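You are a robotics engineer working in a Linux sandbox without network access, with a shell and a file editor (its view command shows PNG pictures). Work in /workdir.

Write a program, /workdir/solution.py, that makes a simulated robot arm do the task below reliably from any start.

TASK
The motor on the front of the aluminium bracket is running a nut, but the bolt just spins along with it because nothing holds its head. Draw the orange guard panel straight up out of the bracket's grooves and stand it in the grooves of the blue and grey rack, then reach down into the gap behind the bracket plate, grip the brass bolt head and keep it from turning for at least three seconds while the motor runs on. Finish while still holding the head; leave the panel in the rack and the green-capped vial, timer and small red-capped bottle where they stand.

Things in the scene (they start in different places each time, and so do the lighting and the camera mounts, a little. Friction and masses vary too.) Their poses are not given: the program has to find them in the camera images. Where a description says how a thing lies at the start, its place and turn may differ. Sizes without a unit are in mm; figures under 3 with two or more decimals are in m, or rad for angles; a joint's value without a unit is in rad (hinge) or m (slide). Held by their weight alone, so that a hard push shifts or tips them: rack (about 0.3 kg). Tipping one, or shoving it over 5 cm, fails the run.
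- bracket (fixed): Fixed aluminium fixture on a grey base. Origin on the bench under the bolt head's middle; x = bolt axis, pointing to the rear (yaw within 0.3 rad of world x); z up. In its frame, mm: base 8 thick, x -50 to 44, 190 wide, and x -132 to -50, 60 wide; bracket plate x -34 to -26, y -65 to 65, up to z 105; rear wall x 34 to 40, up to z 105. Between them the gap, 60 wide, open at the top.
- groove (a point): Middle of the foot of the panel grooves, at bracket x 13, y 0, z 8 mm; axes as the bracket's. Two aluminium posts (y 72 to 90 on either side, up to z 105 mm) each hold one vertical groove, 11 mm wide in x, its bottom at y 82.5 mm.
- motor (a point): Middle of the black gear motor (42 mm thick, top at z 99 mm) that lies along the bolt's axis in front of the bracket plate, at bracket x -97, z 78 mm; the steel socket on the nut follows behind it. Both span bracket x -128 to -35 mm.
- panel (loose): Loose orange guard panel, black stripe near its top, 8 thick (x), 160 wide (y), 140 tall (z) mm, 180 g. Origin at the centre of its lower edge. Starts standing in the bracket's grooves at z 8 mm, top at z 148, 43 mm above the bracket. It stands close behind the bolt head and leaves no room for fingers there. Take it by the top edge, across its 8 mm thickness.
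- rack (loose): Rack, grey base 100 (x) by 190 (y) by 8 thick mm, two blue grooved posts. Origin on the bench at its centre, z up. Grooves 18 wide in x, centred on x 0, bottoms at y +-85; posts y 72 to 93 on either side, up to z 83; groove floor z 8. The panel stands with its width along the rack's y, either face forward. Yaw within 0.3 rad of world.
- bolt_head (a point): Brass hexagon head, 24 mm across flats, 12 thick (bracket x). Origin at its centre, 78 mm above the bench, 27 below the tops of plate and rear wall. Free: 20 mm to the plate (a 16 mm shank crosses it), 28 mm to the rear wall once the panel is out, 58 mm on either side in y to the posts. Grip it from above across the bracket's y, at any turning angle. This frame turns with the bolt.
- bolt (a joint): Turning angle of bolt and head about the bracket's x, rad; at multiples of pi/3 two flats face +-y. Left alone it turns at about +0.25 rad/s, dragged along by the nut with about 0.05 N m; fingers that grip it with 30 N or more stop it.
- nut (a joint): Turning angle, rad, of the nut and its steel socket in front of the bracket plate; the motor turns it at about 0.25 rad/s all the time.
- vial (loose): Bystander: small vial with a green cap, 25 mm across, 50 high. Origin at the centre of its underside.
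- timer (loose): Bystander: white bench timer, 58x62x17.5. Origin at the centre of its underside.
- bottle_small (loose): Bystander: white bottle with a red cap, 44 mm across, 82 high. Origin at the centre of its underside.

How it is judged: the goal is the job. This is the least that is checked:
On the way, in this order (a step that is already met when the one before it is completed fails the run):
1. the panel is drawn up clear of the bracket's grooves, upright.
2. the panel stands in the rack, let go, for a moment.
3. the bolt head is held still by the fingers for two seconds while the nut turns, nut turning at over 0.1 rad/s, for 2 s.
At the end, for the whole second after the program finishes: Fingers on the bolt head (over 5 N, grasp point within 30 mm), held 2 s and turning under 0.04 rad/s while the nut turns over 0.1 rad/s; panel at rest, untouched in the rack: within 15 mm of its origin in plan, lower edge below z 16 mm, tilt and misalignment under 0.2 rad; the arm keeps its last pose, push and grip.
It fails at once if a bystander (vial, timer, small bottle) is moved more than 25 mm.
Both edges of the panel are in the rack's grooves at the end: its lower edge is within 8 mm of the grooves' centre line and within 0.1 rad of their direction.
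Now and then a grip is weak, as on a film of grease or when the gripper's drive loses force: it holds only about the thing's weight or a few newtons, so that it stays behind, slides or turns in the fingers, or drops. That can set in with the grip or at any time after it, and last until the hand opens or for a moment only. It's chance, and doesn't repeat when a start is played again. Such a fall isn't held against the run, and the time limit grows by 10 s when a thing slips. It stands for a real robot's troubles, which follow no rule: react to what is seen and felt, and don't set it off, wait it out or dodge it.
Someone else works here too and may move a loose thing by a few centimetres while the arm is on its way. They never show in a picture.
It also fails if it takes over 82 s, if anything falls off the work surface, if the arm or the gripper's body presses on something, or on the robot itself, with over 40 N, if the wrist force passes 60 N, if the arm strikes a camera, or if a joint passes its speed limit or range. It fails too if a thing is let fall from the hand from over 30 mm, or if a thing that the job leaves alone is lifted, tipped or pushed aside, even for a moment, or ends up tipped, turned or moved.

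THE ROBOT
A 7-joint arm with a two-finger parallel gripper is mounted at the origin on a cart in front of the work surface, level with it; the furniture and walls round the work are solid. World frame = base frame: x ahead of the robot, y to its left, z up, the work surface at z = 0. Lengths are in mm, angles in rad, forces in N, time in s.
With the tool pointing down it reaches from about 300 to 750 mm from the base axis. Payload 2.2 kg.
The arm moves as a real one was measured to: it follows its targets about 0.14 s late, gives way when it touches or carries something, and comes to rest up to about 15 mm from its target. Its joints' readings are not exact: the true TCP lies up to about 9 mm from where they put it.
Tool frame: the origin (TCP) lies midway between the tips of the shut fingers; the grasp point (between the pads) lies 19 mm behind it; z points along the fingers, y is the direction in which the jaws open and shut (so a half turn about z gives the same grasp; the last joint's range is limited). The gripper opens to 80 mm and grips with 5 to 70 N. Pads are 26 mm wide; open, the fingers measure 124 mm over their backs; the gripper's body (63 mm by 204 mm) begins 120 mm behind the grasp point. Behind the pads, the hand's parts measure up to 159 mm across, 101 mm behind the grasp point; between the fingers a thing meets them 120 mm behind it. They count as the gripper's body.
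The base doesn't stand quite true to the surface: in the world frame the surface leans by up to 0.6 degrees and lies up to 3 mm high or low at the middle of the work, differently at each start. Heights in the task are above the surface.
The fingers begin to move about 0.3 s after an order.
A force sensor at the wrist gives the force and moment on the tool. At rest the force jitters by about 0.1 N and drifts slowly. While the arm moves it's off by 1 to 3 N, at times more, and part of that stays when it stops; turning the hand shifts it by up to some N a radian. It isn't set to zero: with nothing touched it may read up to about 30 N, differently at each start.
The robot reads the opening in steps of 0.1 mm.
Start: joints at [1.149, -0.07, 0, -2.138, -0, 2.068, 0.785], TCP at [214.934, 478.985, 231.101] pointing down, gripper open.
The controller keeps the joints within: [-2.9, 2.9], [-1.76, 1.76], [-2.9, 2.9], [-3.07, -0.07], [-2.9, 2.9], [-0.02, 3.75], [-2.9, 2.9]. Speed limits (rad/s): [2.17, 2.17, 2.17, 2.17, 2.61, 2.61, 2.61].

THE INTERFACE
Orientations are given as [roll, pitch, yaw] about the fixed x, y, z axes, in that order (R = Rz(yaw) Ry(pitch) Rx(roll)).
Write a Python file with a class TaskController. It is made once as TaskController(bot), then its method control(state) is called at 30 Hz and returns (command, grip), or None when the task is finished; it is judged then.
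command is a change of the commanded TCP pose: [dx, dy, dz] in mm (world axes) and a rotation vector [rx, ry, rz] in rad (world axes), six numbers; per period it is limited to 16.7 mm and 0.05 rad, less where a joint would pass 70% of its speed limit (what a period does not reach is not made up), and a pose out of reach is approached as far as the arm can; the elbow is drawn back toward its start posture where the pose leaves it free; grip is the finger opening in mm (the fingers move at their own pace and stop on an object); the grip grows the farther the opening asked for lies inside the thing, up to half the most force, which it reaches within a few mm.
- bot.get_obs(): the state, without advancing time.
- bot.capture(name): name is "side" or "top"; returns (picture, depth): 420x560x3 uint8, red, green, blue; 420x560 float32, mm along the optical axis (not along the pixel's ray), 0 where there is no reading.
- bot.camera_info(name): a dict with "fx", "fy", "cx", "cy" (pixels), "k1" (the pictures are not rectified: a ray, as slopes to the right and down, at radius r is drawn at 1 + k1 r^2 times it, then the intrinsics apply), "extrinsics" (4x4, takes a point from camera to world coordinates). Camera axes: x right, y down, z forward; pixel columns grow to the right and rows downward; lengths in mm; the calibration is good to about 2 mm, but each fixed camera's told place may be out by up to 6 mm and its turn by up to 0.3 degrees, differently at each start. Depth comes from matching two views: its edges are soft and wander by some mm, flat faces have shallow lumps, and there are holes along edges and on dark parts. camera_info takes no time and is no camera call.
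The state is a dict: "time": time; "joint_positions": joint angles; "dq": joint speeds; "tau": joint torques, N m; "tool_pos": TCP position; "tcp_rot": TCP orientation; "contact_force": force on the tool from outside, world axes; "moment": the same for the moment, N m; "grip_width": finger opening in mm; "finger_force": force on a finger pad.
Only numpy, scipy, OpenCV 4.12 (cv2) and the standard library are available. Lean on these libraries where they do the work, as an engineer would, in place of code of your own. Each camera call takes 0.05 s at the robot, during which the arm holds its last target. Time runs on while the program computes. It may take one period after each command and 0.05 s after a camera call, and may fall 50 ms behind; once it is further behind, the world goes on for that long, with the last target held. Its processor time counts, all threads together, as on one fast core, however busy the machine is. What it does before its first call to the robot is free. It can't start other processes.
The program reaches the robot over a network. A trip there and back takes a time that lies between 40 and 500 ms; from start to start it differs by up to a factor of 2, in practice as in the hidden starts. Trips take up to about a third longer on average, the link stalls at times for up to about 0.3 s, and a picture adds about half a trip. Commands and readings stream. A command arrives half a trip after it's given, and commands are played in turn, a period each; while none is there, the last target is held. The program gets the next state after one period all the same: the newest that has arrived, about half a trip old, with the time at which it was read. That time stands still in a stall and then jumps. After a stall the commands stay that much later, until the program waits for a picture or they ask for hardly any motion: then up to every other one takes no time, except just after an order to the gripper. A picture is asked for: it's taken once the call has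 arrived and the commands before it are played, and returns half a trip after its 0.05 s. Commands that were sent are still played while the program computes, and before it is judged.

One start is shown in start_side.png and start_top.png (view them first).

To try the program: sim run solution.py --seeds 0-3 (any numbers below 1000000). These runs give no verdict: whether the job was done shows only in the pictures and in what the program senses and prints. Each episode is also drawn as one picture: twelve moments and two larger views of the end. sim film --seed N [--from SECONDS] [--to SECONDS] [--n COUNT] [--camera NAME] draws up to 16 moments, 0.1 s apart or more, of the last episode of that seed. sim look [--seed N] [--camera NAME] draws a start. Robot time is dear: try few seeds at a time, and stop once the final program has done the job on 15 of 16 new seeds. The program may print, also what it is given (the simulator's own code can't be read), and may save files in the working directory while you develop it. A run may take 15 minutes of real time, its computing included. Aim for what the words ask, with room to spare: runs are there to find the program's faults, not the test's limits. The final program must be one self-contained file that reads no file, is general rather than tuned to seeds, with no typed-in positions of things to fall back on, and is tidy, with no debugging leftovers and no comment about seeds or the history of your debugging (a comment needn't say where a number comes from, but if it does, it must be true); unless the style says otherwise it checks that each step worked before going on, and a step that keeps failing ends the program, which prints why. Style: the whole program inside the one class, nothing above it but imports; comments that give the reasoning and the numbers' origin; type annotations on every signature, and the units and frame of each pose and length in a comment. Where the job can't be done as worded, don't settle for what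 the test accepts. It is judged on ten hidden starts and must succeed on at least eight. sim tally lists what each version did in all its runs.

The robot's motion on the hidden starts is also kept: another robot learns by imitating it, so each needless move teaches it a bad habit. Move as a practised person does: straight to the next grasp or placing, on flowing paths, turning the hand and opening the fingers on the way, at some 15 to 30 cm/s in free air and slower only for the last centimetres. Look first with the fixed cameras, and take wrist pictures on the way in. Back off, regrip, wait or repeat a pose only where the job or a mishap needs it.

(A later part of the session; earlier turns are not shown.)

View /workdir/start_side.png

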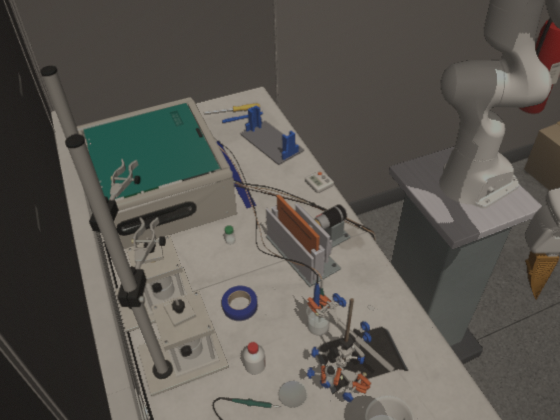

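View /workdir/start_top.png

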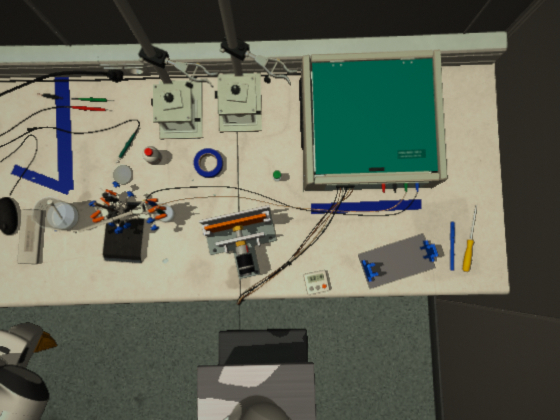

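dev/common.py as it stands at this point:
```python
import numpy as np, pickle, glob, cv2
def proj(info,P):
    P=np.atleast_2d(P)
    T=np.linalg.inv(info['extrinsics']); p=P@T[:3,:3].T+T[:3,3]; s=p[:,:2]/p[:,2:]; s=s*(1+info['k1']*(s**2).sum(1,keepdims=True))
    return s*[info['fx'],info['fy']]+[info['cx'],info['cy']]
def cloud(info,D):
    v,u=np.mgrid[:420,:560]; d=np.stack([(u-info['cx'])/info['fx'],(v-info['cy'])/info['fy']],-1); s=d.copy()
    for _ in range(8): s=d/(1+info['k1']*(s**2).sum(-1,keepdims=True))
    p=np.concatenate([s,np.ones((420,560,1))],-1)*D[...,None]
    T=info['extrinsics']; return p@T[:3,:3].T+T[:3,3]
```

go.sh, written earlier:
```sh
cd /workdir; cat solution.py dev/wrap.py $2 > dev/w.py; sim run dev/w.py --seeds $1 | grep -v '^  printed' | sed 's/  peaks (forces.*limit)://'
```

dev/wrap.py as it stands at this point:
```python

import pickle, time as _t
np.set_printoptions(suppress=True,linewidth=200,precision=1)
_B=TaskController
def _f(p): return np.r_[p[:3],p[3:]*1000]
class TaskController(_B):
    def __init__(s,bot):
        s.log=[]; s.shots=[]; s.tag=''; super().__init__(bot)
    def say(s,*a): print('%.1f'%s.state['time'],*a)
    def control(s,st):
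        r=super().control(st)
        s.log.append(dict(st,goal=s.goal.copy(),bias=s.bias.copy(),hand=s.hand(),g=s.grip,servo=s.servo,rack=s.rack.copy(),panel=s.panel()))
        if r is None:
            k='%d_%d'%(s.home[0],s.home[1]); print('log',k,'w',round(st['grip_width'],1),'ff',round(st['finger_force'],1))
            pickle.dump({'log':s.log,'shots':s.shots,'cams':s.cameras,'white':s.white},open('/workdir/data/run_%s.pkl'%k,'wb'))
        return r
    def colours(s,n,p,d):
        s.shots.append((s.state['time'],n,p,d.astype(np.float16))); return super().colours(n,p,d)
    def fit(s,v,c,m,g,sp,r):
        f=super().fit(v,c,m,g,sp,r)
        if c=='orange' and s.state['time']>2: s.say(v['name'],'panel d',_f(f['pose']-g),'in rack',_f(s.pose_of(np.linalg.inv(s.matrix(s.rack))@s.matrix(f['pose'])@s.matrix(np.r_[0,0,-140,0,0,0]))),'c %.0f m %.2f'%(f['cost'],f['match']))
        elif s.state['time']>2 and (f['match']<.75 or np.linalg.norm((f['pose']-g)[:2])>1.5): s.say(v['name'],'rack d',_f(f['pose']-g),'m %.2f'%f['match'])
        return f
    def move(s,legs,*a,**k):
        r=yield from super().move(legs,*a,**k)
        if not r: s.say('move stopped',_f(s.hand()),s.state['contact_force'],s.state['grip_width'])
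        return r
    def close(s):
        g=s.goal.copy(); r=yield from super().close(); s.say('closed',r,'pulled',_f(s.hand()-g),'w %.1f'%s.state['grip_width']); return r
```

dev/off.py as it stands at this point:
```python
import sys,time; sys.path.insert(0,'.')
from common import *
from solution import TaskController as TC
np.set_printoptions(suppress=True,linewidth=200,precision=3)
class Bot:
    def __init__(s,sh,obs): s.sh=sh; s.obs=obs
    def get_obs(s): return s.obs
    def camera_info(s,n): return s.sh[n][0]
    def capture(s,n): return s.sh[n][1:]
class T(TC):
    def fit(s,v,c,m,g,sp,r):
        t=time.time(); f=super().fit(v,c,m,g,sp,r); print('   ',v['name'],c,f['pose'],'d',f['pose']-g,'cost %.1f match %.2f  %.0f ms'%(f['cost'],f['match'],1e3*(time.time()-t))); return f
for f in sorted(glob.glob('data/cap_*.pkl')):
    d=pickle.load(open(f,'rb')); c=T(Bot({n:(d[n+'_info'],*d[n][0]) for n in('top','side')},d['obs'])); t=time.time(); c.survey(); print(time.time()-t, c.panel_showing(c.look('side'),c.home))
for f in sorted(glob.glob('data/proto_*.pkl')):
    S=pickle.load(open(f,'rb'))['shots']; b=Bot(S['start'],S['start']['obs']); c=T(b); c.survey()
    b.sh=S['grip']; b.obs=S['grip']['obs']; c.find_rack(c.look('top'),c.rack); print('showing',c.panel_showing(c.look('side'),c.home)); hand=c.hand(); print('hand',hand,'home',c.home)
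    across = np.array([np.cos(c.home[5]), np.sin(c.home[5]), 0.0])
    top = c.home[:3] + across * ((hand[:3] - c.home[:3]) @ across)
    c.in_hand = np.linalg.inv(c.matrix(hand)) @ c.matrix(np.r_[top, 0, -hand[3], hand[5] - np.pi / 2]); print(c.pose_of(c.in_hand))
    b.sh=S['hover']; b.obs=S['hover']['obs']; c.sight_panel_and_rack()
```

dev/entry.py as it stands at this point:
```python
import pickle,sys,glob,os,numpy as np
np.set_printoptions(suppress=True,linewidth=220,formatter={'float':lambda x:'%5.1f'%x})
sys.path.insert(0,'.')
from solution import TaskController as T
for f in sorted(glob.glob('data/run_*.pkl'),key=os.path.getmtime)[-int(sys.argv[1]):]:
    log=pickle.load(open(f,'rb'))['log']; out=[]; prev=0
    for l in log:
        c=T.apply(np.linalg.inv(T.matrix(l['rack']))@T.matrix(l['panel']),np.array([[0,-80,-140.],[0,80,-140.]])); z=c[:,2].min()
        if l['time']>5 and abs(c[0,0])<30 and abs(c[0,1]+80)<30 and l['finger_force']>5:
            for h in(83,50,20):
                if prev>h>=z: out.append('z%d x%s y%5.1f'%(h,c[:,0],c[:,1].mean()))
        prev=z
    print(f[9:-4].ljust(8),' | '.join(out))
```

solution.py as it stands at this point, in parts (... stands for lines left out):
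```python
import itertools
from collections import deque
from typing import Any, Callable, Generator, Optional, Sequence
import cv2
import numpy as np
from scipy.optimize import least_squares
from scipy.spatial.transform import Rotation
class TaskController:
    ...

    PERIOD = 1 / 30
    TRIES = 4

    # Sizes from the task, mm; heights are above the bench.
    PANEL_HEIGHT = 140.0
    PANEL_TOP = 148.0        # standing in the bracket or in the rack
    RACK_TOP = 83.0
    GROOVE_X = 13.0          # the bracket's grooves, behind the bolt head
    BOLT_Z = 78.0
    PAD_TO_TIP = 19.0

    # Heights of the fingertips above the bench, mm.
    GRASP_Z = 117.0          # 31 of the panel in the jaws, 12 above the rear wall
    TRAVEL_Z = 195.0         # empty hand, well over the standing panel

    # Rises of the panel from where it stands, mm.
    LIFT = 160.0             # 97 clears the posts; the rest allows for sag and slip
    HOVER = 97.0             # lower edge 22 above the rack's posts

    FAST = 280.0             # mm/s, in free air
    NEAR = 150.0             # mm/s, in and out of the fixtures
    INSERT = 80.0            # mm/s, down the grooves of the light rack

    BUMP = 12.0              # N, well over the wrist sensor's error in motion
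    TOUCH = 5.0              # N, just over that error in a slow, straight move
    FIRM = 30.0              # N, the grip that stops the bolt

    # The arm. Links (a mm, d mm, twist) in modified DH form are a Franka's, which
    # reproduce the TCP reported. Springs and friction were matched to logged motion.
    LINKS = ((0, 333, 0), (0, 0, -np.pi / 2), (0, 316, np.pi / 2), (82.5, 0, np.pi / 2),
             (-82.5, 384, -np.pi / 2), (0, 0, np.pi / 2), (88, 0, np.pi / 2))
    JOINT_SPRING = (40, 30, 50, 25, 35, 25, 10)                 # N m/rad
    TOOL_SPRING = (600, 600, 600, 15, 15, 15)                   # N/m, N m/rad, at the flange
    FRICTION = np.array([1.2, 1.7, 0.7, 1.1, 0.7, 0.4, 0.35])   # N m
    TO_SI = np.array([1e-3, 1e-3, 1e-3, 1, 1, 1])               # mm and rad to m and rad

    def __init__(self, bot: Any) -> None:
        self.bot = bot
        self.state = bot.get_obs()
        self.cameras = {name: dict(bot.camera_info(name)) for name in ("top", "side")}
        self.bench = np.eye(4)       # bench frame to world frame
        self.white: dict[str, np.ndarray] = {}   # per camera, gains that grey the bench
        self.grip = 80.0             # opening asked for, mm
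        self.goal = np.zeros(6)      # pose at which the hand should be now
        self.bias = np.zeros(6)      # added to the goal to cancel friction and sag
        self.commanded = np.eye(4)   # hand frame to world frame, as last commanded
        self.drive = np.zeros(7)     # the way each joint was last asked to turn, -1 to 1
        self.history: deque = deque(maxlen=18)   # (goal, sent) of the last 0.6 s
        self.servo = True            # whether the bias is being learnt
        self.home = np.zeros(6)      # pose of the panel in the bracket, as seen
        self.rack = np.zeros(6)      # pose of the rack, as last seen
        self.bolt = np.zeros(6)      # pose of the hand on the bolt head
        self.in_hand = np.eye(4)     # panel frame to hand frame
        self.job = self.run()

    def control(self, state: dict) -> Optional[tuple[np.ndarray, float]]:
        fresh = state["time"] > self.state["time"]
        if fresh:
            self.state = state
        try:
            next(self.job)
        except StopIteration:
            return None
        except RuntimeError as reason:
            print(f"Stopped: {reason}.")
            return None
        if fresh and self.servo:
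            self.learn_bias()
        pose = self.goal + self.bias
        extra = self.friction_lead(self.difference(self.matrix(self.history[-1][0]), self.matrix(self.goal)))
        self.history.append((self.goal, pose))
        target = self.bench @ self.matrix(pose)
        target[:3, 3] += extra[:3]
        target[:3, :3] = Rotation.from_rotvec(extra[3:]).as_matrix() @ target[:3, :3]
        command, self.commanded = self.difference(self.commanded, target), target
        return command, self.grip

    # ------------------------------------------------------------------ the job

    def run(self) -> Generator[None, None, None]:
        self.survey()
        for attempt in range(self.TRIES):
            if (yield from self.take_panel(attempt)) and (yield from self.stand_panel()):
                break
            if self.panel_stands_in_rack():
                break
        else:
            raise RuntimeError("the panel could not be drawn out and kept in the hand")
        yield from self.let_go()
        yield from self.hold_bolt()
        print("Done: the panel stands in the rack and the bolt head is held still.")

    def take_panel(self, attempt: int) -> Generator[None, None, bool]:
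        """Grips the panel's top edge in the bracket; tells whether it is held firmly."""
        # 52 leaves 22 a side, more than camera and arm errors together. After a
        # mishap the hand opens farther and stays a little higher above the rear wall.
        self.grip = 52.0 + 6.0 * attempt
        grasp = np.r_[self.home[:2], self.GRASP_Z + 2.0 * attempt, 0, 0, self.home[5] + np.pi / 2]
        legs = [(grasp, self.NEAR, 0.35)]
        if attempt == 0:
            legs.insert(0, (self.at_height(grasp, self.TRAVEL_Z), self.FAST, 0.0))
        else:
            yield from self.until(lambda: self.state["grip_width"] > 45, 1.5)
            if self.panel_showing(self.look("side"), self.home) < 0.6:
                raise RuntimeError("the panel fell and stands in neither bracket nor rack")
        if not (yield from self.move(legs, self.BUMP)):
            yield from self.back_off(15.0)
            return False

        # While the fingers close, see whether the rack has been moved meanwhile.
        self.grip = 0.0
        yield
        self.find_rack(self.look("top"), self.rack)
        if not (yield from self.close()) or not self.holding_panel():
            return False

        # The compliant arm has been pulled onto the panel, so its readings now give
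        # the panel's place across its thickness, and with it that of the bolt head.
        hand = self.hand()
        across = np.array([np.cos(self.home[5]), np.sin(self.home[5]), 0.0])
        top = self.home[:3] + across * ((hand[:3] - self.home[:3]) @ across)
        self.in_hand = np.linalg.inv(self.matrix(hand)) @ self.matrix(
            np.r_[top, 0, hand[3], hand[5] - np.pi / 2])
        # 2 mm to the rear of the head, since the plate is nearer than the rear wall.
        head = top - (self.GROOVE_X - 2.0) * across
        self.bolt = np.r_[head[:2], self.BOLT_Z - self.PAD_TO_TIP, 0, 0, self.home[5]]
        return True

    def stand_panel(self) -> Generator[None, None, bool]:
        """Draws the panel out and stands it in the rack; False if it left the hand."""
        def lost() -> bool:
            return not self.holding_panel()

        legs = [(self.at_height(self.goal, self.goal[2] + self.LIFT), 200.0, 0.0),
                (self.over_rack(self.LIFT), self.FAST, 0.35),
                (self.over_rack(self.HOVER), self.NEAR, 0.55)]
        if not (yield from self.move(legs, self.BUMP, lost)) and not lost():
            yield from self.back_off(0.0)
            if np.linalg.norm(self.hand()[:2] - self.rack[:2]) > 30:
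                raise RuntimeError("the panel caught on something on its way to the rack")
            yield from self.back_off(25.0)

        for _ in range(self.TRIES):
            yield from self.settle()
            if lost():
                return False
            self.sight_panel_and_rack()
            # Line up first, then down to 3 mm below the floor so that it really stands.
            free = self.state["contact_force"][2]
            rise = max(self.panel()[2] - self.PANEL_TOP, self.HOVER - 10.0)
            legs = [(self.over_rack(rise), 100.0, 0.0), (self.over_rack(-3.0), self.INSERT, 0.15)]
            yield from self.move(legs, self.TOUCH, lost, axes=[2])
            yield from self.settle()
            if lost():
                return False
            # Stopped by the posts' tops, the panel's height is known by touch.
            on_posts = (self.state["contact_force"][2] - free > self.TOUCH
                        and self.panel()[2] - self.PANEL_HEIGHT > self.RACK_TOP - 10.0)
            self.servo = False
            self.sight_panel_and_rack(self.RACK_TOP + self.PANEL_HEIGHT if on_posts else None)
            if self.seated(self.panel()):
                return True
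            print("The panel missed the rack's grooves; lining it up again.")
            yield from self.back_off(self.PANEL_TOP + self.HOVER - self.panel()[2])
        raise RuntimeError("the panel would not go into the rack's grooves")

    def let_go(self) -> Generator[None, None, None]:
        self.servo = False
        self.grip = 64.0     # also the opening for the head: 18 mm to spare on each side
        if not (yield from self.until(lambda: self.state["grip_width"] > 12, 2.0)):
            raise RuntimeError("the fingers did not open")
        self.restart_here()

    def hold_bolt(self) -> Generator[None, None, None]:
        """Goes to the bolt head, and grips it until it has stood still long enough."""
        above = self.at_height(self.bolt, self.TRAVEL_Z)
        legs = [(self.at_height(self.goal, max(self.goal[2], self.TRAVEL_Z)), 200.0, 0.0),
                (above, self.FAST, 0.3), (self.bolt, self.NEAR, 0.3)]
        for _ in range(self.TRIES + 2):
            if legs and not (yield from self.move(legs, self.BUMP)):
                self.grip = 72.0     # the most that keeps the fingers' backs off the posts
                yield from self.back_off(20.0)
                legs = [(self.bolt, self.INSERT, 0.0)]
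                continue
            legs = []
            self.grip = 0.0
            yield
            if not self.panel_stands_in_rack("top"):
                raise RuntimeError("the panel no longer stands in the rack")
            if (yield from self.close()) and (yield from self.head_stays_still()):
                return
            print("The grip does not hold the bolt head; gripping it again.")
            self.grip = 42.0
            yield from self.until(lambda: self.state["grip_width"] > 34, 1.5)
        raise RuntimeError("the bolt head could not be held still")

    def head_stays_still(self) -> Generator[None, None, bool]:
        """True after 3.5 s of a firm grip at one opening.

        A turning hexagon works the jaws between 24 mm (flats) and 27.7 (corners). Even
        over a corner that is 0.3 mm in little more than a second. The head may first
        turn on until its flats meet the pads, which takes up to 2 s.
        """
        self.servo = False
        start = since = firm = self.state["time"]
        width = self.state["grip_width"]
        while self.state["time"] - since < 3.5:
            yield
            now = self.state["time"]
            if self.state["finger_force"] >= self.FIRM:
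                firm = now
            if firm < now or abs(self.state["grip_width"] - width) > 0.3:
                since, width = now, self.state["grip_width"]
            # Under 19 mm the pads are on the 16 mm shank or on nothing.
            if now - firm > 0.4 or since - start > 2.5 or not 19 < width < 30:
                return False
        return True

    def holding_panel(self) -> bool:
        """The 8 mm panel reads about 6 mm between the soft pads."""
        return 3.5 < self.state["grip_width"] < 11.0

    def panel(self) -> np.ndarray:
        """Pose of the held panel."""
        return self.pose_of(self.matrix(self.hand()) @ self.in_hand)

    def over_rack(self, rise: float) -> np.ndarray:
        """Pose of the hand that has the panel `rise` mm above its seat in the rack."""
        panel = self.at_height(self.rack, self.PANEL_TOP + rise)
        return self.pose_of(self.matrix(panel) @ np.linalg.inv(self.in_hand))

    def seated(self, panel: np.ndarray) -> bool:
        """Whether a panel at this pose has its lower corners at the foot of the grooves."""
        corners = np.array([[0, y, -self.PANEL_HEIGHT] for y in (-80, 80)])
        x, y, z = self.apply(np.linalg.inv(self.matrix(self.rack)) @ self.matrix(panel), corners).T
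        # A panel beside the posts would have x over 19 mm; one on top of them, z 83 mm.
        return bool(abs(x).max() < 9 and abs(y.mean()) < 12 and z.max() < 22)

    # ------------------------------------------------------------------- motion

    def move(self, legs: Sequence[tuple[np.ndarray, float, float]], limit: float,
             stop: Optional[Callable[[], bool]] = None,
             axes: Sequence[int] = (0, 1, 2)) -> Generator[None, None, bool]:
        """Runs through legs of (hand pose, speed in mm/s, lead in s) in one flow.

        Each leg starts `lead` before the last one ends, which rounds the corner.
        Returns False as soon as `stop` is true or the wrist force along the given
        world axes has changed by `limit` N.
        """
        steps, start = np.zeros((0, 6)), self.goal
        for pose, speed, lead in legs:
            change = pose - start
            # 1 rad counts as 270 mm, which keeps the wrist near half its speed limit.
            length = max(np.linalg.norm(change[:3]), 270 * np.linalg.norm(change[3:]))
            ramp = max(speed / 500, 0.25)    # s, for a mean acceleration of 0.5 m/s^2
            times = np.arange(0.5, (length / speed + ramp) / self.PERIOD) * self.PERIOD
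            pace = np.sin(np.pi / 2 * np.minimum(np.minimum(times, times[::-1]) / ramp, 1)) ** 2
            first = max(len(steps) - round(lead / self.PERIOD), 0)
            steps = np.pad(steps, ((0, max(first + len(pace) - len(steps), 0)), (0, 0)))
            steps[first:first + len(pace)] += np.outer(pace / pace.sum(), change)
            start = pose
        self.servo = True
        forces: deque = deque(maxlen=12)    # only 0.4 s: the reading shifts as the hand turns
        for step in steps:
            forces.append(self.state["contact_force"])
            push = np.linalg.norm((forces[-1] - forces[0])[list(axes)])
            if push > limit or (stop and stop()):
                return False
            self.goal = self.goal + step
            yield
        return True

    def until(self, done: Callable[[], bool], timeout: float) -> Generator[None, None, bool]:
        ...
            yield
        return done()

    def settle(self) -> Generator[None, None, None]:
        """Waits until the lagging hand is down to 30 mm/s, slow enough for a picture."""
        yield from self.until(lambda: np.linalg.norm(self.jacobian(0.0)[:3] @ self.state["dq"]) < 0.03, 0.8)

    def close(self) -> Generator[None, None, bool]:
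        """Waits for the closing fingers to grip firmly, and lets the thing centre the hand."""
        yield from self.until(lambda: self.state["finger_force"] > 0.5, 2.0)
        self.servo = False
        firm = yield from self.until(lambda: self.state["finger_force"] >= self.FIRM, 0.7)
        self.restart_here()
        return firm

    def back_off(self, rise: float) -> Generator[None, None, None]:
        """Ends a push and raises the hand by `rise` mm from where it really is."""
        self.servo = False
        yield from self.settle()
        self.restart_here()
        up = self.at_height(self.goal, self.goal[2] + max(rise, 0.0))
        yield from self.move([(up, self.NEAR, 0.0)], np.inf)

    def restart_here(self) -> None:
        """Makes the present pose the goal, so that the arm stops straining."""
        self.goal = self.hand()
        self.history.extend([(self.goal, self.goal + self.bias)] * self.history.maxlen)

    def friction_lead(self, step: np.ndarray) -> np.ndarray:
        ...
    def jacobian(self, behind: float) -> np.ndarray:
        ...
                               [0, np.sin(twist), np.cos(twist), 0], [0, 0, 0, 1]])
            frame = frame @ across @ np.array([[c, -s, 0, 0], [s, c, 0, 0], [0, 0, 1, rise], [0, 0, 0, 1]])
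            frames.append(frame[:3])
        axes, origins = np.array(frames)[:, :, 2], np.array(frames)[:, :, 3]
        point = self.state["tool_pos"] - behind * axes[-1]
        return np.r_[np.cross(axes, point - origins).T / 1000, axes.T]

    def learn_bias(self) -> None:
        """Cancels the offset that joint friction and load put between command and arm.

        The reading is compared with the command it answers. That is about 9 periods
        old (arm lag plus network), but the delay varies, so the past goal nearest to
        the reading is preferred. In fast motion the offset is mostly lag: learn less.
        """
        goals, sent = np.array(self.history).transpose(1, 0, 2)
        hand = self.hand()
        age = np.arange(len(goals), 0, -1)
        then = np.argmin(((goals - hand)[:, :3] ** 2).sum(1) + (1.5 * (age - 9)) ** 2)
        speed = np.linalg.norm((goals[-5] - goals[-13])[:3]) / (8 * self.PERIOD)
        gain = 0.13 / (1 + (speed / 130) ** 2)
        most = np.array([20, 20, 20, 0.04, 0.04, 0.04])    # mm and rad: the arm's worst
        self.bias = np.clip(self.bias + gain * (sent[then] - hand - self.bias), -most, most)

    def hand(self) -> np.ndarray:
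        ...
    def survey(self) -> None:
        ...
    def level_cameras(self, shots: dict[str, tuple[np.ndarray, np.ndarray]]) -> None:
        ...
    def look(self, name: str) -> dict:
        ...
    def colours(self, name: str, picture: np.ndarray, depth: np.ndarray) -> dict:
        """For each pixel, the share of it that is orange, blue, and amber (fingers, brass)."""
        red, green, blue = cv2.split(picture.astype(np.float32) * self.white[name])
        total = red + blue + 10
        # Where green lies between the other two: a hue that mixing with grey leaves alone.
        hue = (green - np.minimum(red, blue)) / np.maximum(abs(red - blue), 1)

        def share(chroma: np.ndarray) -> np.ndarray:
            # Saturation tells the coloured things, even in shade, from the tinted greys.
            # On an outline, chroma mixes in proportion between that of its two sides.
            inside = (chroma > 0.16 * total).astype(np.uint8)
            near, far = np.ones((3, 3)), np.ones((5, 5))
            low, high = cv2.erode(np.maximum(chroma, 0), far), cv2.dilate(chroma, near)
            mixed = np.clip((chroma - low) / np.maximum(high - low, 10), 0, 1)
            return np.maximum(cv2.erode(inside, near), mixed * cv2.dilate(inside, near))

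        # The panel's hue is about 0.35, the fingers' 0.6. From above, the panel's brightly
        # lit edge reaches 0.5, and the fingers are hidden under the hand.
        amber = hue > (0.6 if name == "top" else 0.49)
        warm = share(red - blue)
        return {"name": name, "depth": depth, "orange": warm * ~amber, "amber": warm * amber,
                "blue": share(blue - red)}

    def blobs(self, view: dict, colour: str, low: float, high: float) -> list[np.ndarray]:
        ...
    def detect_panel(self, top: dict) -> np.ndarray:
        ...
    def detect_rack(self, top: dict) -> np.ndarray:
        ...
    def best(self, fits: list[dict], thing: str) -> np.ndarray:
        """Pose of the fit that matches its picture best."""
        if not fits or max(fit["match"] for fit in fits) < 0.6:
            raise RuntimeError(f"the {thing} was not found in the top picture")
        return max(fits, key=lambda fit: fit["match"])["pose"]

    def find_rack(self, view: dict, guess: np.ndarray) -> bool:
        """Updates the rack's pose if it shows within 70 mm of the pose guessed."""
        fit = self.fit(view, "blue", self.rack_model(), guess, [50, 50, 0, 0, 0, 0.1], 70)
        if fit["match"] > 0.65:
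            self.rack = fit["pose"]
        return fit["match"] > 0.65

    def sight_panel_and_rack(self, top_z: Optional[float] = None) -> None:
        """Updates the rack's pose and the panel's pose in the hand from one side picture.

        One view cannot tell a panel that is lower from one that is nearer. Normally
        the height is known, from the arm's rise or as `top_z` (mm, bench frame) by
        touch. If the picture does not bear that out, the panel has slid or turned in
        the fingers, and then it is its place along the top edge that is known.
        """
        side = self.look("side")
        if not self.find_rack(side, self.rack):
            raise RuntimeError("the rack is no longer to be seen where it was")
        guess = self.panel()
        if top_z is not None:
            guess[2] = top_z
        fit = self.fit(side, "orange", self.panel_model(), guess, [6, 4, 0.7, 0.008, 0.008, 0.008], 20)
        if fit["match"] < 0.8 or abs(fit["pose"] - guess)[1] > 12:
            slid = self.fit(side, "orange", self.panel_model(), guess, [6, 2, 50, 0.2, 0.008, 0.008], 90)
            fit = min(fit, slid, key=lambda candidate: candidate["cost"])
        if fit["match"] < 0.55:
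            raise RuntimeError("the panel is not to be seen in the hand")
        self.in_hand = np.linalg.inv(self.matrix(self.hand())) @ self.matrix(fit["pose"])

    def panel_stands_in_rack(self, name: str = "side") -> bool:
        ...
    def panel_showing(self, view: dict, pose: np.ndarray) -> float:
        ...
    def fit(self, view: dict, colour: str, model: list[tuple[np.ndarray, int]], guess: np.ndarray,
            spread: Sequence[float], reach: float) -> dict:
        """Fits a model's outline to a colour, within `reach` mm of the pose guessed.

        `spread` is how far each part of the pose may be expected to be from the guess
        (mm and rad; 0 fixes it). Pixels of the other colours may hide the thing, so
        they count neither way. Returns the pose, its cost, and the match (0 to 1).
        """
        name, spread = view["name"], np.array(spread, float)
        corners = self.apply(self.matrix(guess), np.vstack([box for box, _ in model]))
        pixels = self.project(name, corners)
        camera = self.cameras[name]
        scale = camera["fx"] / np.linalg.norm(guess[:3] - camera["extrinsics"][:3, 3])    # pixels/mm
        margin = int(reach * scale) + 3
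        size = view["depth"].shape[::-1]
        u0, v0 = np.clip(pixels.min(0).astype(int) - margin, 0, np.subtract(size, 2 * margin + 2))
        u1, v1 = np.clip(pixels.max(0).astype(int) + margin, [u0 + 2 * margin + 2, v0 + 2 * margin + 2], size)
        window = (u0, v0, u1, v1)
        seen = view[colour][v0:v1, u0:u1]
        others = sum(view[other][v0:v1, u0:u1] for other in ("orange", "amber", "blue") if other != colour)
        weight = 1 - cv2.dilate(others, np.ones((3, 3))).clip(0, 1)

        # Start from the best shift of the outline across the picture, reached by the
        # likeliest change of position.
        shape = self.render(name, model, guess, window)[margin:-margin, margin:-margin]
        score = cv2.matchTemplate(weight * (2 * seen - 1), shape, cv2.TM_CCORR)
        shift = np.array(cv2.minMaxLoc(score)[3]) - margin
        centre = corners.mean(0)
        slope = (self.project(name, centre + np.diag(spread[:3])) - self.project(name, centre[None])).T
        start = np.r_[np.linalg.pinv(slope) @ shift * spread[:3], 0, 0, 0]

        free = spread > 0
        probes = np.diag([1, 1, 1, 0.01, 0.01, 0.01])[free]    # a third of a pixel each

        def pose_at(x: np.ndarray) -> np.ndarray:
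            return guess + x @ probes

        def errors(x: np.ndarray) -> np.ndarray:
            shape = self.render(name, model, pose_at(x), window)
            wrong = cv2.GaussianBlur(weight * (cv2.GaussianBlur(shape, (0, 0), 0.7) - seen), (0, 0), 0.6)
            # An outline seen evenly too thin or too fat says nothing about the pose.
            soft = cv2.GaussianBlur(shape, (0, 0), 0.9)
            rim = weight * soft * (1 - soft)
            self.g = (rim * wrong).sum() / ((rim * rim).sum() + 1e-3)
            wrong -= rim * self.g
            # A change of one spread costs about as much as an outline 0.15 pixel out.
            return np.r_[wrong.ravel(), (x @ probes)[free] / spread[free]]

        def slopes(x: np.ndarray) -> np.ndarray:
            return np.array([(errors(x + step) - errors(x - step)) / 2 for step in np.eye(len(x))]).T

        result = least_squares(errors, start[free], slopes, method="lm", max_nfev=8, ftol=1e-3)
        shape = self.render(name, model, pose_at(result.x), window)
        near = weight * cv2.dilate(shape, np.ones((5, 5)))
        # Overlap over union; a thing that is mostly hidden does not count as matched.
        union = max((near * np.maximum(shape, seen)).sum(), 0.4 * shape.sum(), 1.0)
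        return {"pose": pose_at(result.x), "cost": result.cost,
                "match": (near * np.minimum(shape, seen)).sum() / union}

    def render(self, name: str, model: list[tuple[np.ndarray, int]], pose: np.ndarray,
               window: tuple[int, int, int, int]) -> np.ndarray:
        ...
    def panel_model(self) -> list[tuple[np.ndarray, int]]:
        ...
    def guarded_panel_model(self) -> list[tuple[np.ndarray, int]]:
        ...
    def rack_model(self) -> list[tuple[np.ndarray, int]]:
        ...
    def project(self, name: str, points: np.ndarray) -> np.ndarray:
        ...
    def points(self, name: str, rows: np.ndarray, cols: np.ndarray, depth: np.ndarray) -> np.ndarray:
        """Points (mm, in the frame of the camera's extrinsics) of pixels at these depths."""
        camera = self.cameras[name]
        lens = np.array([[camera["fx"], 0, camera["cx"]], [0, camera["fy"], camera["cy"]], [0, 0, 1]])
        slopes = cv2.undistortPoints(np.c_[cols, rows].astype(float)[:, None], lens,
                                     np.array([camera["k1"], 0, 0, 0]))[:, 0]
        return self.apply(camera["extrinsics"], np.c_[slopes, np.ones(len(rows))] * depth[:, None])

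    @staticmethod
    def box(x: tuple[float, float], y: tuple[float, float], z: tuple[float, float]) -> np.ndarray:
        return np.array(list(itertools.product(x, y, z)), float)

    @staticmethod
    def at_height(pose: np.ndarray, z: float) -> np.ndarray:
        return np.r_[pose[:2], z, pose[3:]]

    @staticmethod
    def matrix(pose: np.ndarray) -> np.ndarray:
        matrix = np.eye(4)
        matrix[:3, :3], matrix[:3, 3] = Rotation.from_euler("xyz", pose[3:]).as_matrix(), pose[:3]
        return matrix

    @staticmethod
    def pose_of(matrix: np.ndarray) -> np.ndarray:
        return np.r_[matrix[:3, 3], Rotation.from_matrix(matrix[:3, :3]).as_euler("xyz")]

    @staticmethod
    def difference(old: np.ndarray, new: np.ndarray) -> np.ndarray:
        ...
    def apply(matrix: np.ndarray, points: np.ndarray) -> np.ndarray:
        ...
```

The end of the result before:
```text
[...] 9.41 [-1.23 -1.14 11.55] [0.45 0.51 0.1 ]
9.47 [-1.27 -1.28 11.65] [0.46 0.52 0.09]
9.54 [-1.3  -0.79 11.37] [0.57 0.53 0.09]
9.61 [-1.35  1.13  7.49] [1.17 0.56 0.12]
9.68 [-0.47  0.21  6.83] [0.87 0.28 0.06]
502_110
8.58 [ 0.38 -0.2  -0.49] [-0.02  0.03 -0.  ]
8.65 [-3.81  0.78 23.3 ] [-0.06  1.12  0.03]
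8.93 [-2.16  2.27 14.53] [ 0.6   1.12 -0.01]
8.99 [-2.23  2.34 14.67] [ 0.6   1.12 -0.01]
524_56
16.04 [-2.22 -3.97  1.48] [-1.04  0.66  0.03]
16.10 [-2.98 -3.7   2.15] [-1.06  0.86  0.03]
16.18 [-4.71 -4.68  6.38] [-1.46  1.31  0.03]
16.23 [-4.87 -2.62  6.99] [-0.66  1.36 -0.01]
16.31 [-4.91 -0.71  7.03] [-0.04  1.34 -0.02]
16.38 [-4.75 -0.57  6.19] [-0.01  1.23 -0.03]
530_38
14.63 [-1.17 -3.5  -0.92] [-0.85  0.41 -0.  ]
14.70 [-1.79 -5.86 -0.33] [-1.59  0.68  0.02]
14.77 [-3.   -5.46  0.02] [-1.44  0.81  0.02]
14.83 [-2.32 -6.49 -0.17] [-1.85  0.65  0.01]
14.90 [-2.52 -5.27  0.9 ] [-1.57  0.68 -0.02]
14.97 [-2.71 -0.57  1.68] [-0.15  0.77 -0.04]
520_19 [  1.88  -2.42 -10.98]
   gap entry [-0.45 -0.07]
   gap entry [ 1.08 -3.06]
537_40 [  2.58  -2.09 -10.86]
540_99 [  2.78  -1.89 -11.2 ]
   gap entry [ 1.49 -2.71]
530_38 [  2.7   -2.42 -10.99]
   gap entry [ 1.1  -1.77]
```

```bash
cd /workdir; python3 - <<'E'
s=open('solution.py').read()
def rep(a,b):
    global s
    assert s.count(a)==1,a
    s=s.replace(a,b)
def between(a,b,new):
    global s
    i=s.index(a); j=s.index(b,i); s=s[:i]+new+s[j:]
between("    def __init__(self, bot","    def holding_panel",'''    def __init__(self, bot: Any) -> None:
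        self.bot = bot
        self.state = bot.get_obs()
        self.cameras = {name: dict(bot.camera_info(name)) for name in ("top", "side")}
        self.white: dict[str, np.ndarray] = {}    # per camera, gains that grey the bench
        self.bench = np.eye(4)       # bench frame to world frame
        self.commanded = np.eye(4)   # hand frame to world frame, as last commanded
        self.in_hand = np.eye(4)     # panel frame to hand frame
        self.home = np.zeros(6)      # pose of the panel in the bracket, as seen
        self.rack = np.zeros(6)      # pose of the rack, as last seen
        self.bolt = np.zeros(6)      # pose of the hand on the bolt head
        self.goal = np.zeros(6)      # pose at which the hand should be now
        self.bias = np.array([0, 0, 6.0, 0, 0, 0])    # added to the goal; the arm sags 6 mm
        self.history: deque = deque(maxlen=18)        # (goal, goal + bias) of the last 0.6 s
        self.drive = np.zeros(7)     # the way each joint was last asked to turn, -1 to 1
        self.grip = 80.0             # opening asked for, mm
        self.job = self.run()

    def control(self, state: dict) -> Optional[tuple[np.ndarray, float]]:
        if state["time"] > self.state["time"]:    # a stalled link repeats the old reading
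            self.state = state
            if self.history:
                self.learn_bias()
        try:
            next(self.job)
        except StopIteration:
            return None
        except RuntimeError as reason:
            print(f"Stopped: {reason}.")
            return None
        step = self.difference(self.matrix(self.history[-1][0]), self.matrix(self.goal))
        self.history.append((self.goal, self.goal + self.bias))
        target = self.shifted(self.bench @ self.matrix(self.goal + self.bias), self.friction_lead(step))
        # The robot drops whatever is over its limits for a period, so stay inside them
        # (14 mm, 0.045 rad) and send the rest later.
        command = self.difference(self.commanded, target)
        command /= max(1, np.linalg.norm(command[:3]) / 14, np.linalg.norm(command[3:]) / 0.045)
        self.commanded = self.shifted(self.commanded, command)
        return command, self.grip

    # ------------------------------------------------------------------ the job

    def run(self) -> Generator[None, None, None]:
        self.survey()
        for _ in range(self.TRIES):
            yield from self.take_panel()
            if (yield from self.carry_panel()) and (yield from self.stand_panel()):
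                break
            print("The grip on the panel failed.")
            yield from self.settle()
            if self.holding_panel():
                continue    # it is back at the foot of the bracket's grooves
            side = self.look("side")
            if self.panel_stands_in_bracket(side):
                continue
            if self.panel_stands_in_rack(side):
                break
            raise RuntimeError("the panel fell; lying down it is too wide for the jaws")
        else:
            raise RuntimeError("the panel kept slipping out of the fingers")
        yield from self.open_to(64.0)    # leaves 18 mm to the bolt head and to the posts
        yield from self.hold_bolt()
        if not self.panel_stands_in_rack(self.look("top")):
            raise RuntimeError("the bolt head is held, but the panel is not seen in the rack")
        print("Done: the panel stands in the rack and the bolt head is held still.")

    def take_panel(self) -> Generator[None, None, None]:
        """Grips the panel's top edge in the bracket."""
        opening = 52.0    # mm; 22 to spare on each side, more than camera and arm errors
        grasp = np.r_[self.home[:2], self.GRASP_Z, 0, 0, self.home[5] + np.pi / 2]
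        for _ in range(self.TRIES):
            yield from self.open_to(opening)
            legs = [(grasp, self.NEAR, 0.35)]
            if np.linalg.norm((self.goal - grasp)[:2]) > 20:
                legs.insert(0, (self.at_height(grasp, self.TRAVEL_Z), self.FAST, 0.0))
            if not (yield from self.move(legs, self.BUMP)):
                # A fingertip met the panel's top edge or the rear wall: wider and higher.
                opening, grasp = min(opening + 14, 80), self.at_height(grasp, grasp[2] + 3)
                yield from self.raise_by(20.0)
                continue
            # While the fingers close, see whether the rack has been moved meanwhile.
            self.grip = 0.0
            yield
            self.find_rack(self.look("top"), self.rack)
            if (yield from self.closed_on(self.holding_panel)):
                break
        else:
            raise RuntimeError("the panel could not be gripped firmly")

        # The compliant arm has been pulled onto the panel, so its readings now give
        # the panel's place across its thickness, and with it that of the bolt head.
        hand = self.hand()
        across = np.array([np.cos(self.home[5]), np.sin(self.home[5]), 0.0])
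        top = self.home[:3] + across * ((hand[:3] - self.home[:3]) @ across)
        # The floor keeps the panel's lower edge level; the pads set its lean and its turn.
        panel = np.r_[top, 0, hand[3], hand[5] - np.pi / 2]
        self.in_hand = np.linalg.inv(self.matrix(hand)) @ self.matrix(panel)
        # 2 mm to the rear of the head, since the plate is nearer than the rear wall.
        head = top - (self.GROOVE_X - 2.0) * across
        self.bolt = np.r_[head[:2], self.BOLT_Z - self.PAD_TO_TIP, 0, 0, self.home[5]]

    def carry_panel(self) -> Generator[None, None, bool]:
        """Draws the panel out and brings it over the rack.

        False if it left the hand, or if it had to be put back for a better grip.
        """
        start = self.goal

        def in_grooves() -> bool:
            # They are 97 mm deep, and the hand goes on for some 35 mm when told to stop.
            return np.linalg.norm((self.hand() - start)[:3]) < 55

        def failing() -> bool:
            return not self.holding_panel() or (in_grooves() and self.state["finger_force"] < self.WEAK)

        legs = [(self.at_height(start, start[2] + self.LIFT), self.NEAR, 0.0),
                (self.over_rack(self.LIFT), self.FAST, 0.3),
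                (self.over_rack(self.HOVER), self.NEAR, 0.55)]
        if (yield from self.move(legs, self.BUMP, failing)):
            return True
        if not self.holding_panel():
            return False
        if np.linalg.norm((self.hand() - start)[:2]) < 10 and self.hand()[2] - start[2] < 70:
            yield from self.move([(start, self.INSERT, 0.0)], self.TOUCH, axes=[2])
            return False
        if np.linalg.norm((self.panel() - self.rack)[:2]) > 30:
            raise RuntimeError("the panel caught on something on its way to the rack")
        yield from self.raise_by(25.0)    # it has slid down in the fingers and met a post
        return True

    def stand_panel(self) -> Generator[None, None, bool]:
        """Lowers the panel into the rack's grooves; False if it left the hand."""
        def lost() -> bool:
            return not self.holding_panel()

        aside = 0.0    # mm along the rack's y: what touch has shown the pictures to be out
        for attempt in range(self.TRIES):
            yield from self.settle()
            if lost():
                return False
            self.sight_panel_and_rack(knocked=attempt > 0)
            free = self.state
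            # Line up over the posts, then go 3 mm below the floor so that it really stands.
            rise = max(self.panel()[2] - self.PANEL_TOP, self.HOVER - 10.0)
            legs = [(self.over_rack(rise, aside), 100.0, 0.0),
                    (self.over_rack(-3.0, aside), self.INSERT, 0.15)]
            yield from self.move(legs, self.TOUCH, lost, axes=[2])
            touch, aimed_at = self.touch_along_panel(free), self.rack
            yield from self.settle()
            if lost():
                return False
            self.sight_panel_and_rack(knocked=True)
            if self.seated(self.panel()):
                return True
            print("The panel missed the rack's grooves; lining it up again.")
            if abs(touch) > 40 and np.linalg.norm((self.rack - aimed_at)[:2]) < 4:
                aside -= 4.0 * np.sign(touch)    # away from the end that landed on its post
            yield from self.raise_by(self.PANEL_TOP + self.HOVER - self.panel()[2])
        raise RuntimeError("the panel would not go into the rack's grooves")

    def hold_bolt(self) -> Generator[None, None, None]:
        """Goes to the bolt head and grips it until it has stood still long enough."""
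        self.restart_here()
        legs = [(self.at_height(self.goal, max(self.goal[2], self.TRAVEL_Z)), 200.0, 0.0),
                (self.at_height(self.bolt, self.TRAVEL_Z), self.FAST, 0.3),
                (self.bolt, self.NEAR, 0.3)]
        for _ in range(self.TRIES):
            if (yield from self.move(legs, self.BUMP)):
                break
            if np.linalg.norm((self.hand() - self.bolt)[:2]) > 30:
                raise RuntimeError("the hand met something on its way to the bolt")
            self.grip = 76.0    # a fingertip landed on the head: come down again, wider
            yield from self.raise_by(20.0)
            legs = [(self.bolt, self.INSERT, 0.0)]
        else:
            raise RuntimeError("the fingers could not be lowered round the bolt head")
        for _ in range(self.TRIES):
            self.grip = 0.0
            if (yield from self.closed_on(self.holding_head)) and (yield from self.head_stays_still()):
                return
            print("The grip does not hold the bolt head; gripping it again.")
            self.grip = 42.0
            yield from self.until(lambda: self.state["grip_width"] > 34, 1.5)
        raise RuntimeError("the bolt head could not be held still")

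    def head_stays_still(self) -> Generator[None, None, bool]:
        """True after 4 s (the task's three, and one to spare) of a firm grip at one opening.

        A turning hexagon works the jaws between 24 mm (flats) and 27.7 (corners): even
        over a corner that is 0.3 mm in little more than a second. The head may first
        turn on until its flats meet the pads, which takes up to about 2 s.
        """
        start = since = firm = self.state["time"]
        width = self.state["grip_width"]
        while self.state["time"] - since < 4.0:
            yield
            now = self.state["time"]
            if self.state["finger_force"] >= self.FIRM:
                firm = now
            if firm < now or abs(self.state["grip_width"] - width) > 0.3:
                since, width = now, self.state["grip_width"]
            if now - firm > 0.3 or since - start > 2.5 or not self.holding_head():
                return False
        return True

    def holding_head(self) -> bool:
        """The soft pads read about 2 mm less than the head's size; the shank would read 14."""
        return 19.0 < self.state["grip_width"] < 29.0

    def touch_along_panel(self, free: dict) -> float:
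        """Where the panel's lower edge is pushed up, mm along the rack's y; 0 if it is not.

        `free` is a state from when it hung free.
        """
        force, moment = (self.state[key] - free[key] for key in ("contact_force", "moment"))
        if force[2] < self.TOUCH - 1:
            return 0.0
        # About the lower edge: 0.4 m under the sensor, going by logged side pushes.
        moment = moment + np.cross([0, 0, 0.4], force)
        return 1000 * moment[:2] @ [np.cos(self.rack[5]), np.sin(self.rack[5])] / force[2]

''')
between("    def over_rack","    def seated",'''    def over_rack(self, rise: float, aside: float = 0.0) -> np.ndarray:
        """Pose of the hand that has the panel `rise` above its seat and `aside` along the rack, mm."""
        panel = self.matrix(self.rack) @ self.matrix(np.r_[0, aside, self.PANEL_TOP + rise, 0, 0, 0])
        return self.pose_of(panel @ np.linalg.inv(self.in_hand))

''')
rep("        self.servo = True\n        forces","        forces")
rep('''            if push > limit or (stop and stop()):
''','''            if push > limit or (stop and stop()):
                self.restart_here()
''')
rep("Returns False as soon as `stop` is true or the wrist force along the given\n        world axes has changed by `limit` N.","Halts and returns False as soon as `stop` is true, or the wrist force along the\n        given world axes has changed by `limit` N.")
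rep("ramp = max(speed / 500, 0.25)    # s, for a mean acceleration of 0.5 m/s^2","ramp = 0.2 + speed / 750    # s to speed up or slow down, 0.6 at most")
between("    def close(self)","    def restart_here",'''    def open_to(self, opening: float) -> Generator[None, None, None]:
        """Orders an opening (mm), and waits only until the pads are clear of the panel."""
        self.grip = opening
        if not (yield from self.until(lambda: self.state["grip_width"] > 12, 2.0)):
            raise RuntimeError("the fingers did not open")

    def closed_on(self, holding: Callable[[], bool]) -> Generator[None, None, bool]:
        """Waits for the closing fingers; True if they grip the thing firmly."""
        yield from self.until(holding, 2.0)
        firm = yield from self.until(lambda: self.state["finger_force"] >= self.FIRM, 0.6)
        self.restart_here()    # accept where the fixed thing has pulled the hand to
        return firm and holding()

    def raise_by(self, rise: float) -> Generator[None, None, None]:
        """Raises the hand by `rise` mm from where it really is."""
        self.restart_here()
        yield from self.move([(self.at_height(self.goal, self.goal[2] + max(rise, 0)), self.NEAR, 0.0)], np.inf)

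''')
between("    def learn_bias","        goals, sent",'''    def learn_bias(self) -> None:
        """Cancels the offset that remains between command and arm, from load for one.

        The reading is compared with the command it answers. That is about 9 periods
        old (arm lag plus network), but the delay varies, so the past goal nearest to
        the reading is preferred. Slow motion teaches most: at rest the offset is that
        of stuck joints or of contact, and in fast motion it is mostly lag.
        """
''')
rep("gain = 0.13 / (1 + (speed / 130) ** 2)","gain = 0.13 * min(speed / 20, 1) / (1 + (speed / 130) ** 2)    # speed in mm/s")
between("    def sight_panel_and_rack","    def fit(",'''    def sight_panel_and_rack(self, knocked: bool) -> None:
        """Updates the rack's pose and the panel's pose in the hand from one side picture.

        One view cannot tell a panel that is lower from one that is nearer. Normally its
        height is known from the arm's rise. If the picture does not bear that out, it has
        slid or turned in the fingers, and it is its place along the top edge that is
        known. A panel that has been `knocked` against something may have turned a little.
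        """
        side = self.look("side")
        if not self.find_rack(side, self.rack):
            raise RuntimeError("the rack is no longer to be seen where it was")
        guess, roll = self.panel(), 0.03 if knocked else 0.006
        fit = self.fit(side, "orange", self.panel_model(), guess, [6, 3, 0.5, roll, 0.008, 0.008], 20)
        slid = self.fit(side, "orange", self.panel_model(), guess, [6, 1, 40, 0.15, 0.008, 0.008], 90)
        # A margin of 3 in the cost is what a shift of 7 mm along y would need.
        if slid["cost"] + 3 < fit["cost"] or slid["match"] > fit["match"] + 0.2:
            fit = slid
        if fit["match"] < self.MATCH:
            raise RuntimeError("the panel is not to be seen in the hand")
        self.in_hand = np.linalg.inv(self.matrix(self.hand())) @ self.matrix(fit["pose"])

    def panel_stands_in_rack(self, view: dict) -> bool:
        """Whether a panel that is out of the hand is seen standing in the rack."""
        self.find_rack(view, self.rack)
        guess = self.at_height(self.rack, self.PANEL_TOP)
        # It may lean by 0.13 rad in the wide grooves.
        fit = self.fit(view, "orange", self.panel_model(), guess, [8, 3, 0, 0, 0.04, 0.03], 15)
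        return fit["match"] > self.MATCH and self.seated(fit["pose"])

    def panel_stands_in_bracket(self, view: dict) -> bool:
        """Whether most of the 43 mm that stood above the bracket is orange still, or behind a finger."""
        model = [(self.box((-4, 4), (-80, 80), (-43, 0)), 255)]
        strip = self.render(view["name"], model, self.home, (0, 0, *view["depth"].shape[::-1]))
        return (strip * (view["orange"] + view["amber"])).sum() > self.MATCH * strip.sum()

''')
rep('''            self.g = (rim * wrong).sum() / ((rim * rim).sum() + 1e-3)
            wrong -= rim * self.g
''','''            wrong -= rim * (rim * wrong).sum() / ((rim * rim).sum() + 1e-3)
''')
rep('''        result = least_squares(errors''','''        result = least_squares(errors''')
rep('''        return {"pose": pose_at(result.x), "cost": result.cost,
''','''        return {"pose": pose_at(result.x), "cost": result.cost,
''')
rep("< 0.6:\n            raise RuntimeError(f\"the {thing}","< self.MATCH:\n            raise RuntimeError(f\"the {thing}")
rep('''        if fit["match"] > 0.65:
            self.rack = fit["pose"]
        return fit["match"] > 0.65''','''        if fit["match"] > self.MATCH:
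            self.rack = fit["pose"]
        return fit["match"] > self.MATCH''')
between("        # The panel's hue is about","        warm =",'''        # The panel's hue is about 0.35, the fingers' 0.6. From above, glare can turn the
        # panel's edge amber too, but there the fingers are hidden under the hand.
        amber = (hue > 0.49) & (name == "side")
''')
rep("and amber (fingers, brass)","and amber (the fingers)")
rep('''    FIRM = 30.0              # N, the grip that stops the bolt
''','''    FIRM = 30.0              # N, the grip that stops the bolt
    WEAK = 20.0              # N, a grip that is failing; a sound one is 35

    MATCH = 0.5              # least overlap of a model's outline with the colour seen
''')
rep("    RACK_TOP = 83.0\n","    RACK_TOP = 83.0\n")
rep("GRASP_Z = 117.0          # 31 of the panel in the jaws, 12 above the rear wall","GRASP_Z = 120.0          # 28 of the panel in the jaws, 15 above the rear wall")
rep("[1.2, 1.7, 0.7","[1.2, 1.4, 0.7")
rep('''    @staticmethod
    def apply(''','''    @staticmethod
    def shifted(frame: np.ndarray, change: np.ndarray) -> np.ndarray:
        """The frame after such a shift and rotation."""
        moved = frame.copy()
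        moved[:3, 3] += change[:3]
        moved[:3, :3] = Rotation.from_rotvec(change[3:]).as_matrix() @ frame[:3, :3]
        return moved

    @staticmethod
    def apply(''')
open('solution.py','w').write(s)

w=open('dev/wrap.py').read()
w=w.replace("servo=s.servo","servo=1")
i=w.index("    def fit(s")
w=w[:i]+'''    def fit(s,v,c,m,g,sp,r):
        f=super().fit(v,c,m,g,sp,r); s.fits=getattr(s,'fits',[])[-1:]+[f]
        if c=='orange' and s.state['time']>2 and (sp[2]==0): s.say(v['name'],'panel',_f(f['pose']-g),'m %.2f'%f['match'])
        elif c=='blue' and s.state['time']>2 and (f['match']<.7 or np.linalg.norm((f['pose']-g)[:2])>1.5): s.say(v['name'],'rack d',_f(f['pose']-g),'m %.2f'%f['match'])
        return f
    def sight_panel_and_rack(s,knocked):
        H=s.in_hand; super().sight_panel_and_rack(knocked)
        s.say('sight d',_f(s.panel()-s.pose_of(s.matrix(s.hand())@H)),'in rack',_f(s.pose_of(np.linalg.inv(s.matrix(s.rack))@s.matrix(s.panel())@s.matrix(np.r_[0,0,-140,0,0,0]))),' '.join('c%.1f m%.2f'%(f['cost'],f['match']) for f in s.fits))
    def move(s,legs,*a,**k):
        r=yield from super().move(legs,*a,**k)
        if not r: s.say('move stopped',_f(s.hand()),s.state['contact_force'],'w %.1f ff %.1f'%(s.state['grip_width'],s.state['finger_force']))
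        return r
    def closed_on(s,h):
        g=s.goal.copy(); r=yield from super().closed_on(h); s.say('closed',r,'pulled',_f(s.hand()-g),'w %.1f'%s.state['grip_width']); return r
'''
open('dev/wrap.py','w').write(w)
E
cat > dev/off.py <<'E'
import sys,time,os; sys.path.insert(0,'.')
from common import *
from solution import TaskController as TC
np.set_printoptions(suppress=True,linewidth=200,precision=2)
class T(TC):
    def fit(s,v,c,m,g,sp,r):
        f=super().fit(v,c,m,g,sp,r); print('%s/%s %.2f'%(v['name'][0],c[0],f['match']),end='  '); return f
for f in sorted(glob.glob('data/run_*.pkl'),key=os.path.getmtime):
    d=pickle.load(open(f,'rb')); c=T.__new__(T); c.cameras=d['cams']; c.white=d['white']; V=[c.colours(n,p,D.astype(np.float32)) for t,n,p,D in d['shots']]
    print(f[9:-4].ljust(8),end=' '); c.home=c.detect_panel(V[0]); c.rack=c.detect_rack(V[0]); c.find_rack(V[1],c.rack); c.find_rack(V[2],c.rack); c.rack=d['log'][-1]['rack']
    print('| end',c.panel_stands_in_rack(V[-1]),'bracket at start',c.panel_stands_in_bracket(V[1]),'later',[bool(c.panel_stands_in_bracket(v)) for v in V[2:] if v['name']=='side'],(c.home-d['log'][0]['goal']*0)[:2])
E
python3 dev/off.py; bash dev/go.sh 3-6;  python3 dev/entry.py 4
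```

```text
511_114  t/o 0.89  t/b 0.82  s/b 0.90  t/b 0.82  t/b 0.76  t/o 0.79  | end True bracket at start True later [False, False] [511.08 114.49]
524_56   t/o 0.84  t/b 0.81  s/b 0.89  t/b 0.81  t/b 0.77  t/o 0.87  | end True bracket at start True later [False, False] [523.87  56.84]
502_110  t/o 0.81  t/b 0.84  s/b 0.89  t/b 0.84  t/b 0.80  t/o 0.89  | end True bracket at start True later [False, False, False, False] [502.5  111.58]
540_99   t/o 0.85  t/b 0.77  s/b 0.89  t/b 0.77  t/b 0.77  t/o 0.83  | end True bracket at start True later [False, False] [540.46  99.56]
530_38   t/o 0.88  t/b 0.73  s/b 0.89  t/b 0.73  t/b 0.68  t/o 0.79  | end True bracket at start True later [False, False] [529.63  38.29]
520_19   t/o 0.86  t/b 0.81  s/b 0.89  t/b 0.81  t/b 0.78  t/o 0.86  | end True bracket at start True later [False, False, False, False] [520.33  19.39]
537_40   t/o 0.83  t/b 0.78  s/b 0.89  t/b 0.77  s/b 0.00  s/o 0.00  | end False bracket at start True later [True, True, True, True, True, True, True] [537.13  40.25]
seed 3: ran (21.62 s, 0.19 s of it while the program computed)
 {'wrist_N': 6.08, 'joint_speed': 0.6}; upsets: ['rack was moved 25 mm at 7.3 s']
    4.5 closed True pulled [ 1.4 -0.8 -4.4  4.2  7.3  1.7] w 6.2
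    8.4 side rack d [-12.7  21.5   0.    0.    0.   -6.1] m 0.88
    8.4 sight d [ 1.9 -0.  -0.  -0.1  0.  -0.6] in rack [ 15.6 -22.7 100.4  -0.7   7.6   7.3] c0.9 m0.93 c0.9 m0.93
    10.9 sight d [-0.1  0.1 -0.   3.8  0.5 -0.6] in rack [-0.4  0.6  6.3  3.2  2.2 -1.9] c0.6 m0.93 c6.2 m0.93
    16.0 closed True pulled [ 0.4 -2.3 -3.   1.4  2.9 -5.7] w 21.8
    20.2 top panel [ 1.1  0.4  0.   0.   3.8 -6.4] m 0.83
    Done: the panel stands in the rack and the bolt head is held still.
    log 520_19 w 21.8 ff 35.0
seed 4: ran (21.17 s, 0.18 s of it while the program computed)
 {'wrist_N': 6.76, 'joint_speed': 0.51}
    4.3 closed True pulled [ 3.4 -1.  -3.9 -3.6  4.2 -1. ] w 6.6
    8.1 sight d [-1.9  0.7 -0.   0.4  0.2 -2. ] in rack [ -5.4   2.1 102.7  -3.8   3.4  -4.4] c1.1 m0.94 c2.0 m0.94
    10.2 sight d [-0.5  0.1  0.   1.9  0.9 -0.5] in rack [ 0.4  0.9  7.4  1.1 -0.5 -3.1] c1.0 m0.93 c4.2 m0.93
    15.6 closed True pulled [-0.1 -4.4 -3.7 -3.   3.4 -5.1] w 22.4
    19.8 top panel [ 0.9 -0.1  0.   0.   6.3  4.3] m 0.80
    Done: the panel stands in the rack and the bolt head is held still.
    log 537_40 w 22.4 ff 35.0
seed 5: ran (20.41 s, 0.06 s of it while the program computed)
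 {'wrist_N': 6.21, 'joint_speed': 0.54}
    4.2 closed True pulled [ 1.5  0.1 -4.4  2.2  4.   0.1] w 6.6
    7.8 sight d [-0.5  0.1 -0.   0.7  3.7 -3. ] in rack [ -3.2   1.  101.   -2.1   8.   -4.7] c2.8 m0.90 c19.1 m0.90
    9.9 sight d [-0.3  0.2 -0.   0.7  0.6 -0.5] in rack [ 0.7  0.8  7.9  0.2 -1.2  0.5] c8.2 m0.92 c20.3 m0.92
    14.9 closed True pulled [ 0.  -7.1 -3.8 -4.5  4.3 -6.9] w 22.5
    19.1 top panel [-0.6 -0.5  0.   0.   5.3  7.1] m 0.84
    Done: the panel stands in the rack and the bolt head is held still.
    log 540_99 w 22.5 ff 35.0
seed 6: ran (21.29 s, 0.14 s of it while the program computed)
 {'wrist_N': 6.47, 'joint_speed': 0.54}
    4.4 closed True pulled [ 1.5 -0.3 -3.7  3.1  5.   0.3] w 6.3
    8.0 sight d [ 4.5 -1.5  0.   0.6 -1.2 -3.3] in rack [  5.1  -2.5 100.8   0.3   7.4   5. ] c1.5 m0.94 c5.7 m0.94
    10.2 sight d [-0.5 -0.1  0.   1.5  0.2 -1.9] in rack [ 0.2  0.5  7.6  1.8 -1.1 -2.6] c0.8 m0.94 c6.7 m0.94
    15.6 closed True pulled [-0.1 -9.2 -3.7 -3.1  3.7 -9.5] w 22.7
    19.9 top rack d [ 0.4 -0.2  0.   0.   0.   4.5] m 0.68
    19.9 top panel [0.6 0.2 0.  0.  3.1 0.7] m 0.80
    Done: the panel stands in the rack and the bolt head is held still.
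    log 529_37 w 22.5 ff 35.0
seed 3 drawn, picture: /workdir/pics/film_19_3.png
seed 4 drawn, picture: /workdir/pics/film_19_4.png
seed 5 drawn, picture: /workdir/pics/film_19_5.png
seed 6 drawn, picture: /workdir/pics/film_19_6.png
4 run
520_19   z83 x[ -0.2  -0.2] y  2.0 | z50 x[ -1.6  -1.7] y  0.5 | z20 x[ -0.8  -0.9] y -0.0
540_99   z83 x[  0.2   0.1] y  0.4 | z50 x[ -0.1  -0.2] y  0.2 | z20 x[ -0.2  -0.3] y  0.2
537_40   z83 x[  0.8   0.4] y -0.3 | z50 x[  0.2   0.0] y -0.2 | z20 x[ -0.1  -0.2] y  0.2
529_37   z83 x[ -0.0  -0.1] y  0.9 | z50 x[ -0.6  -0.7] y  2.0 | z20 x[ -0.2  -0.2] y  0.7
```

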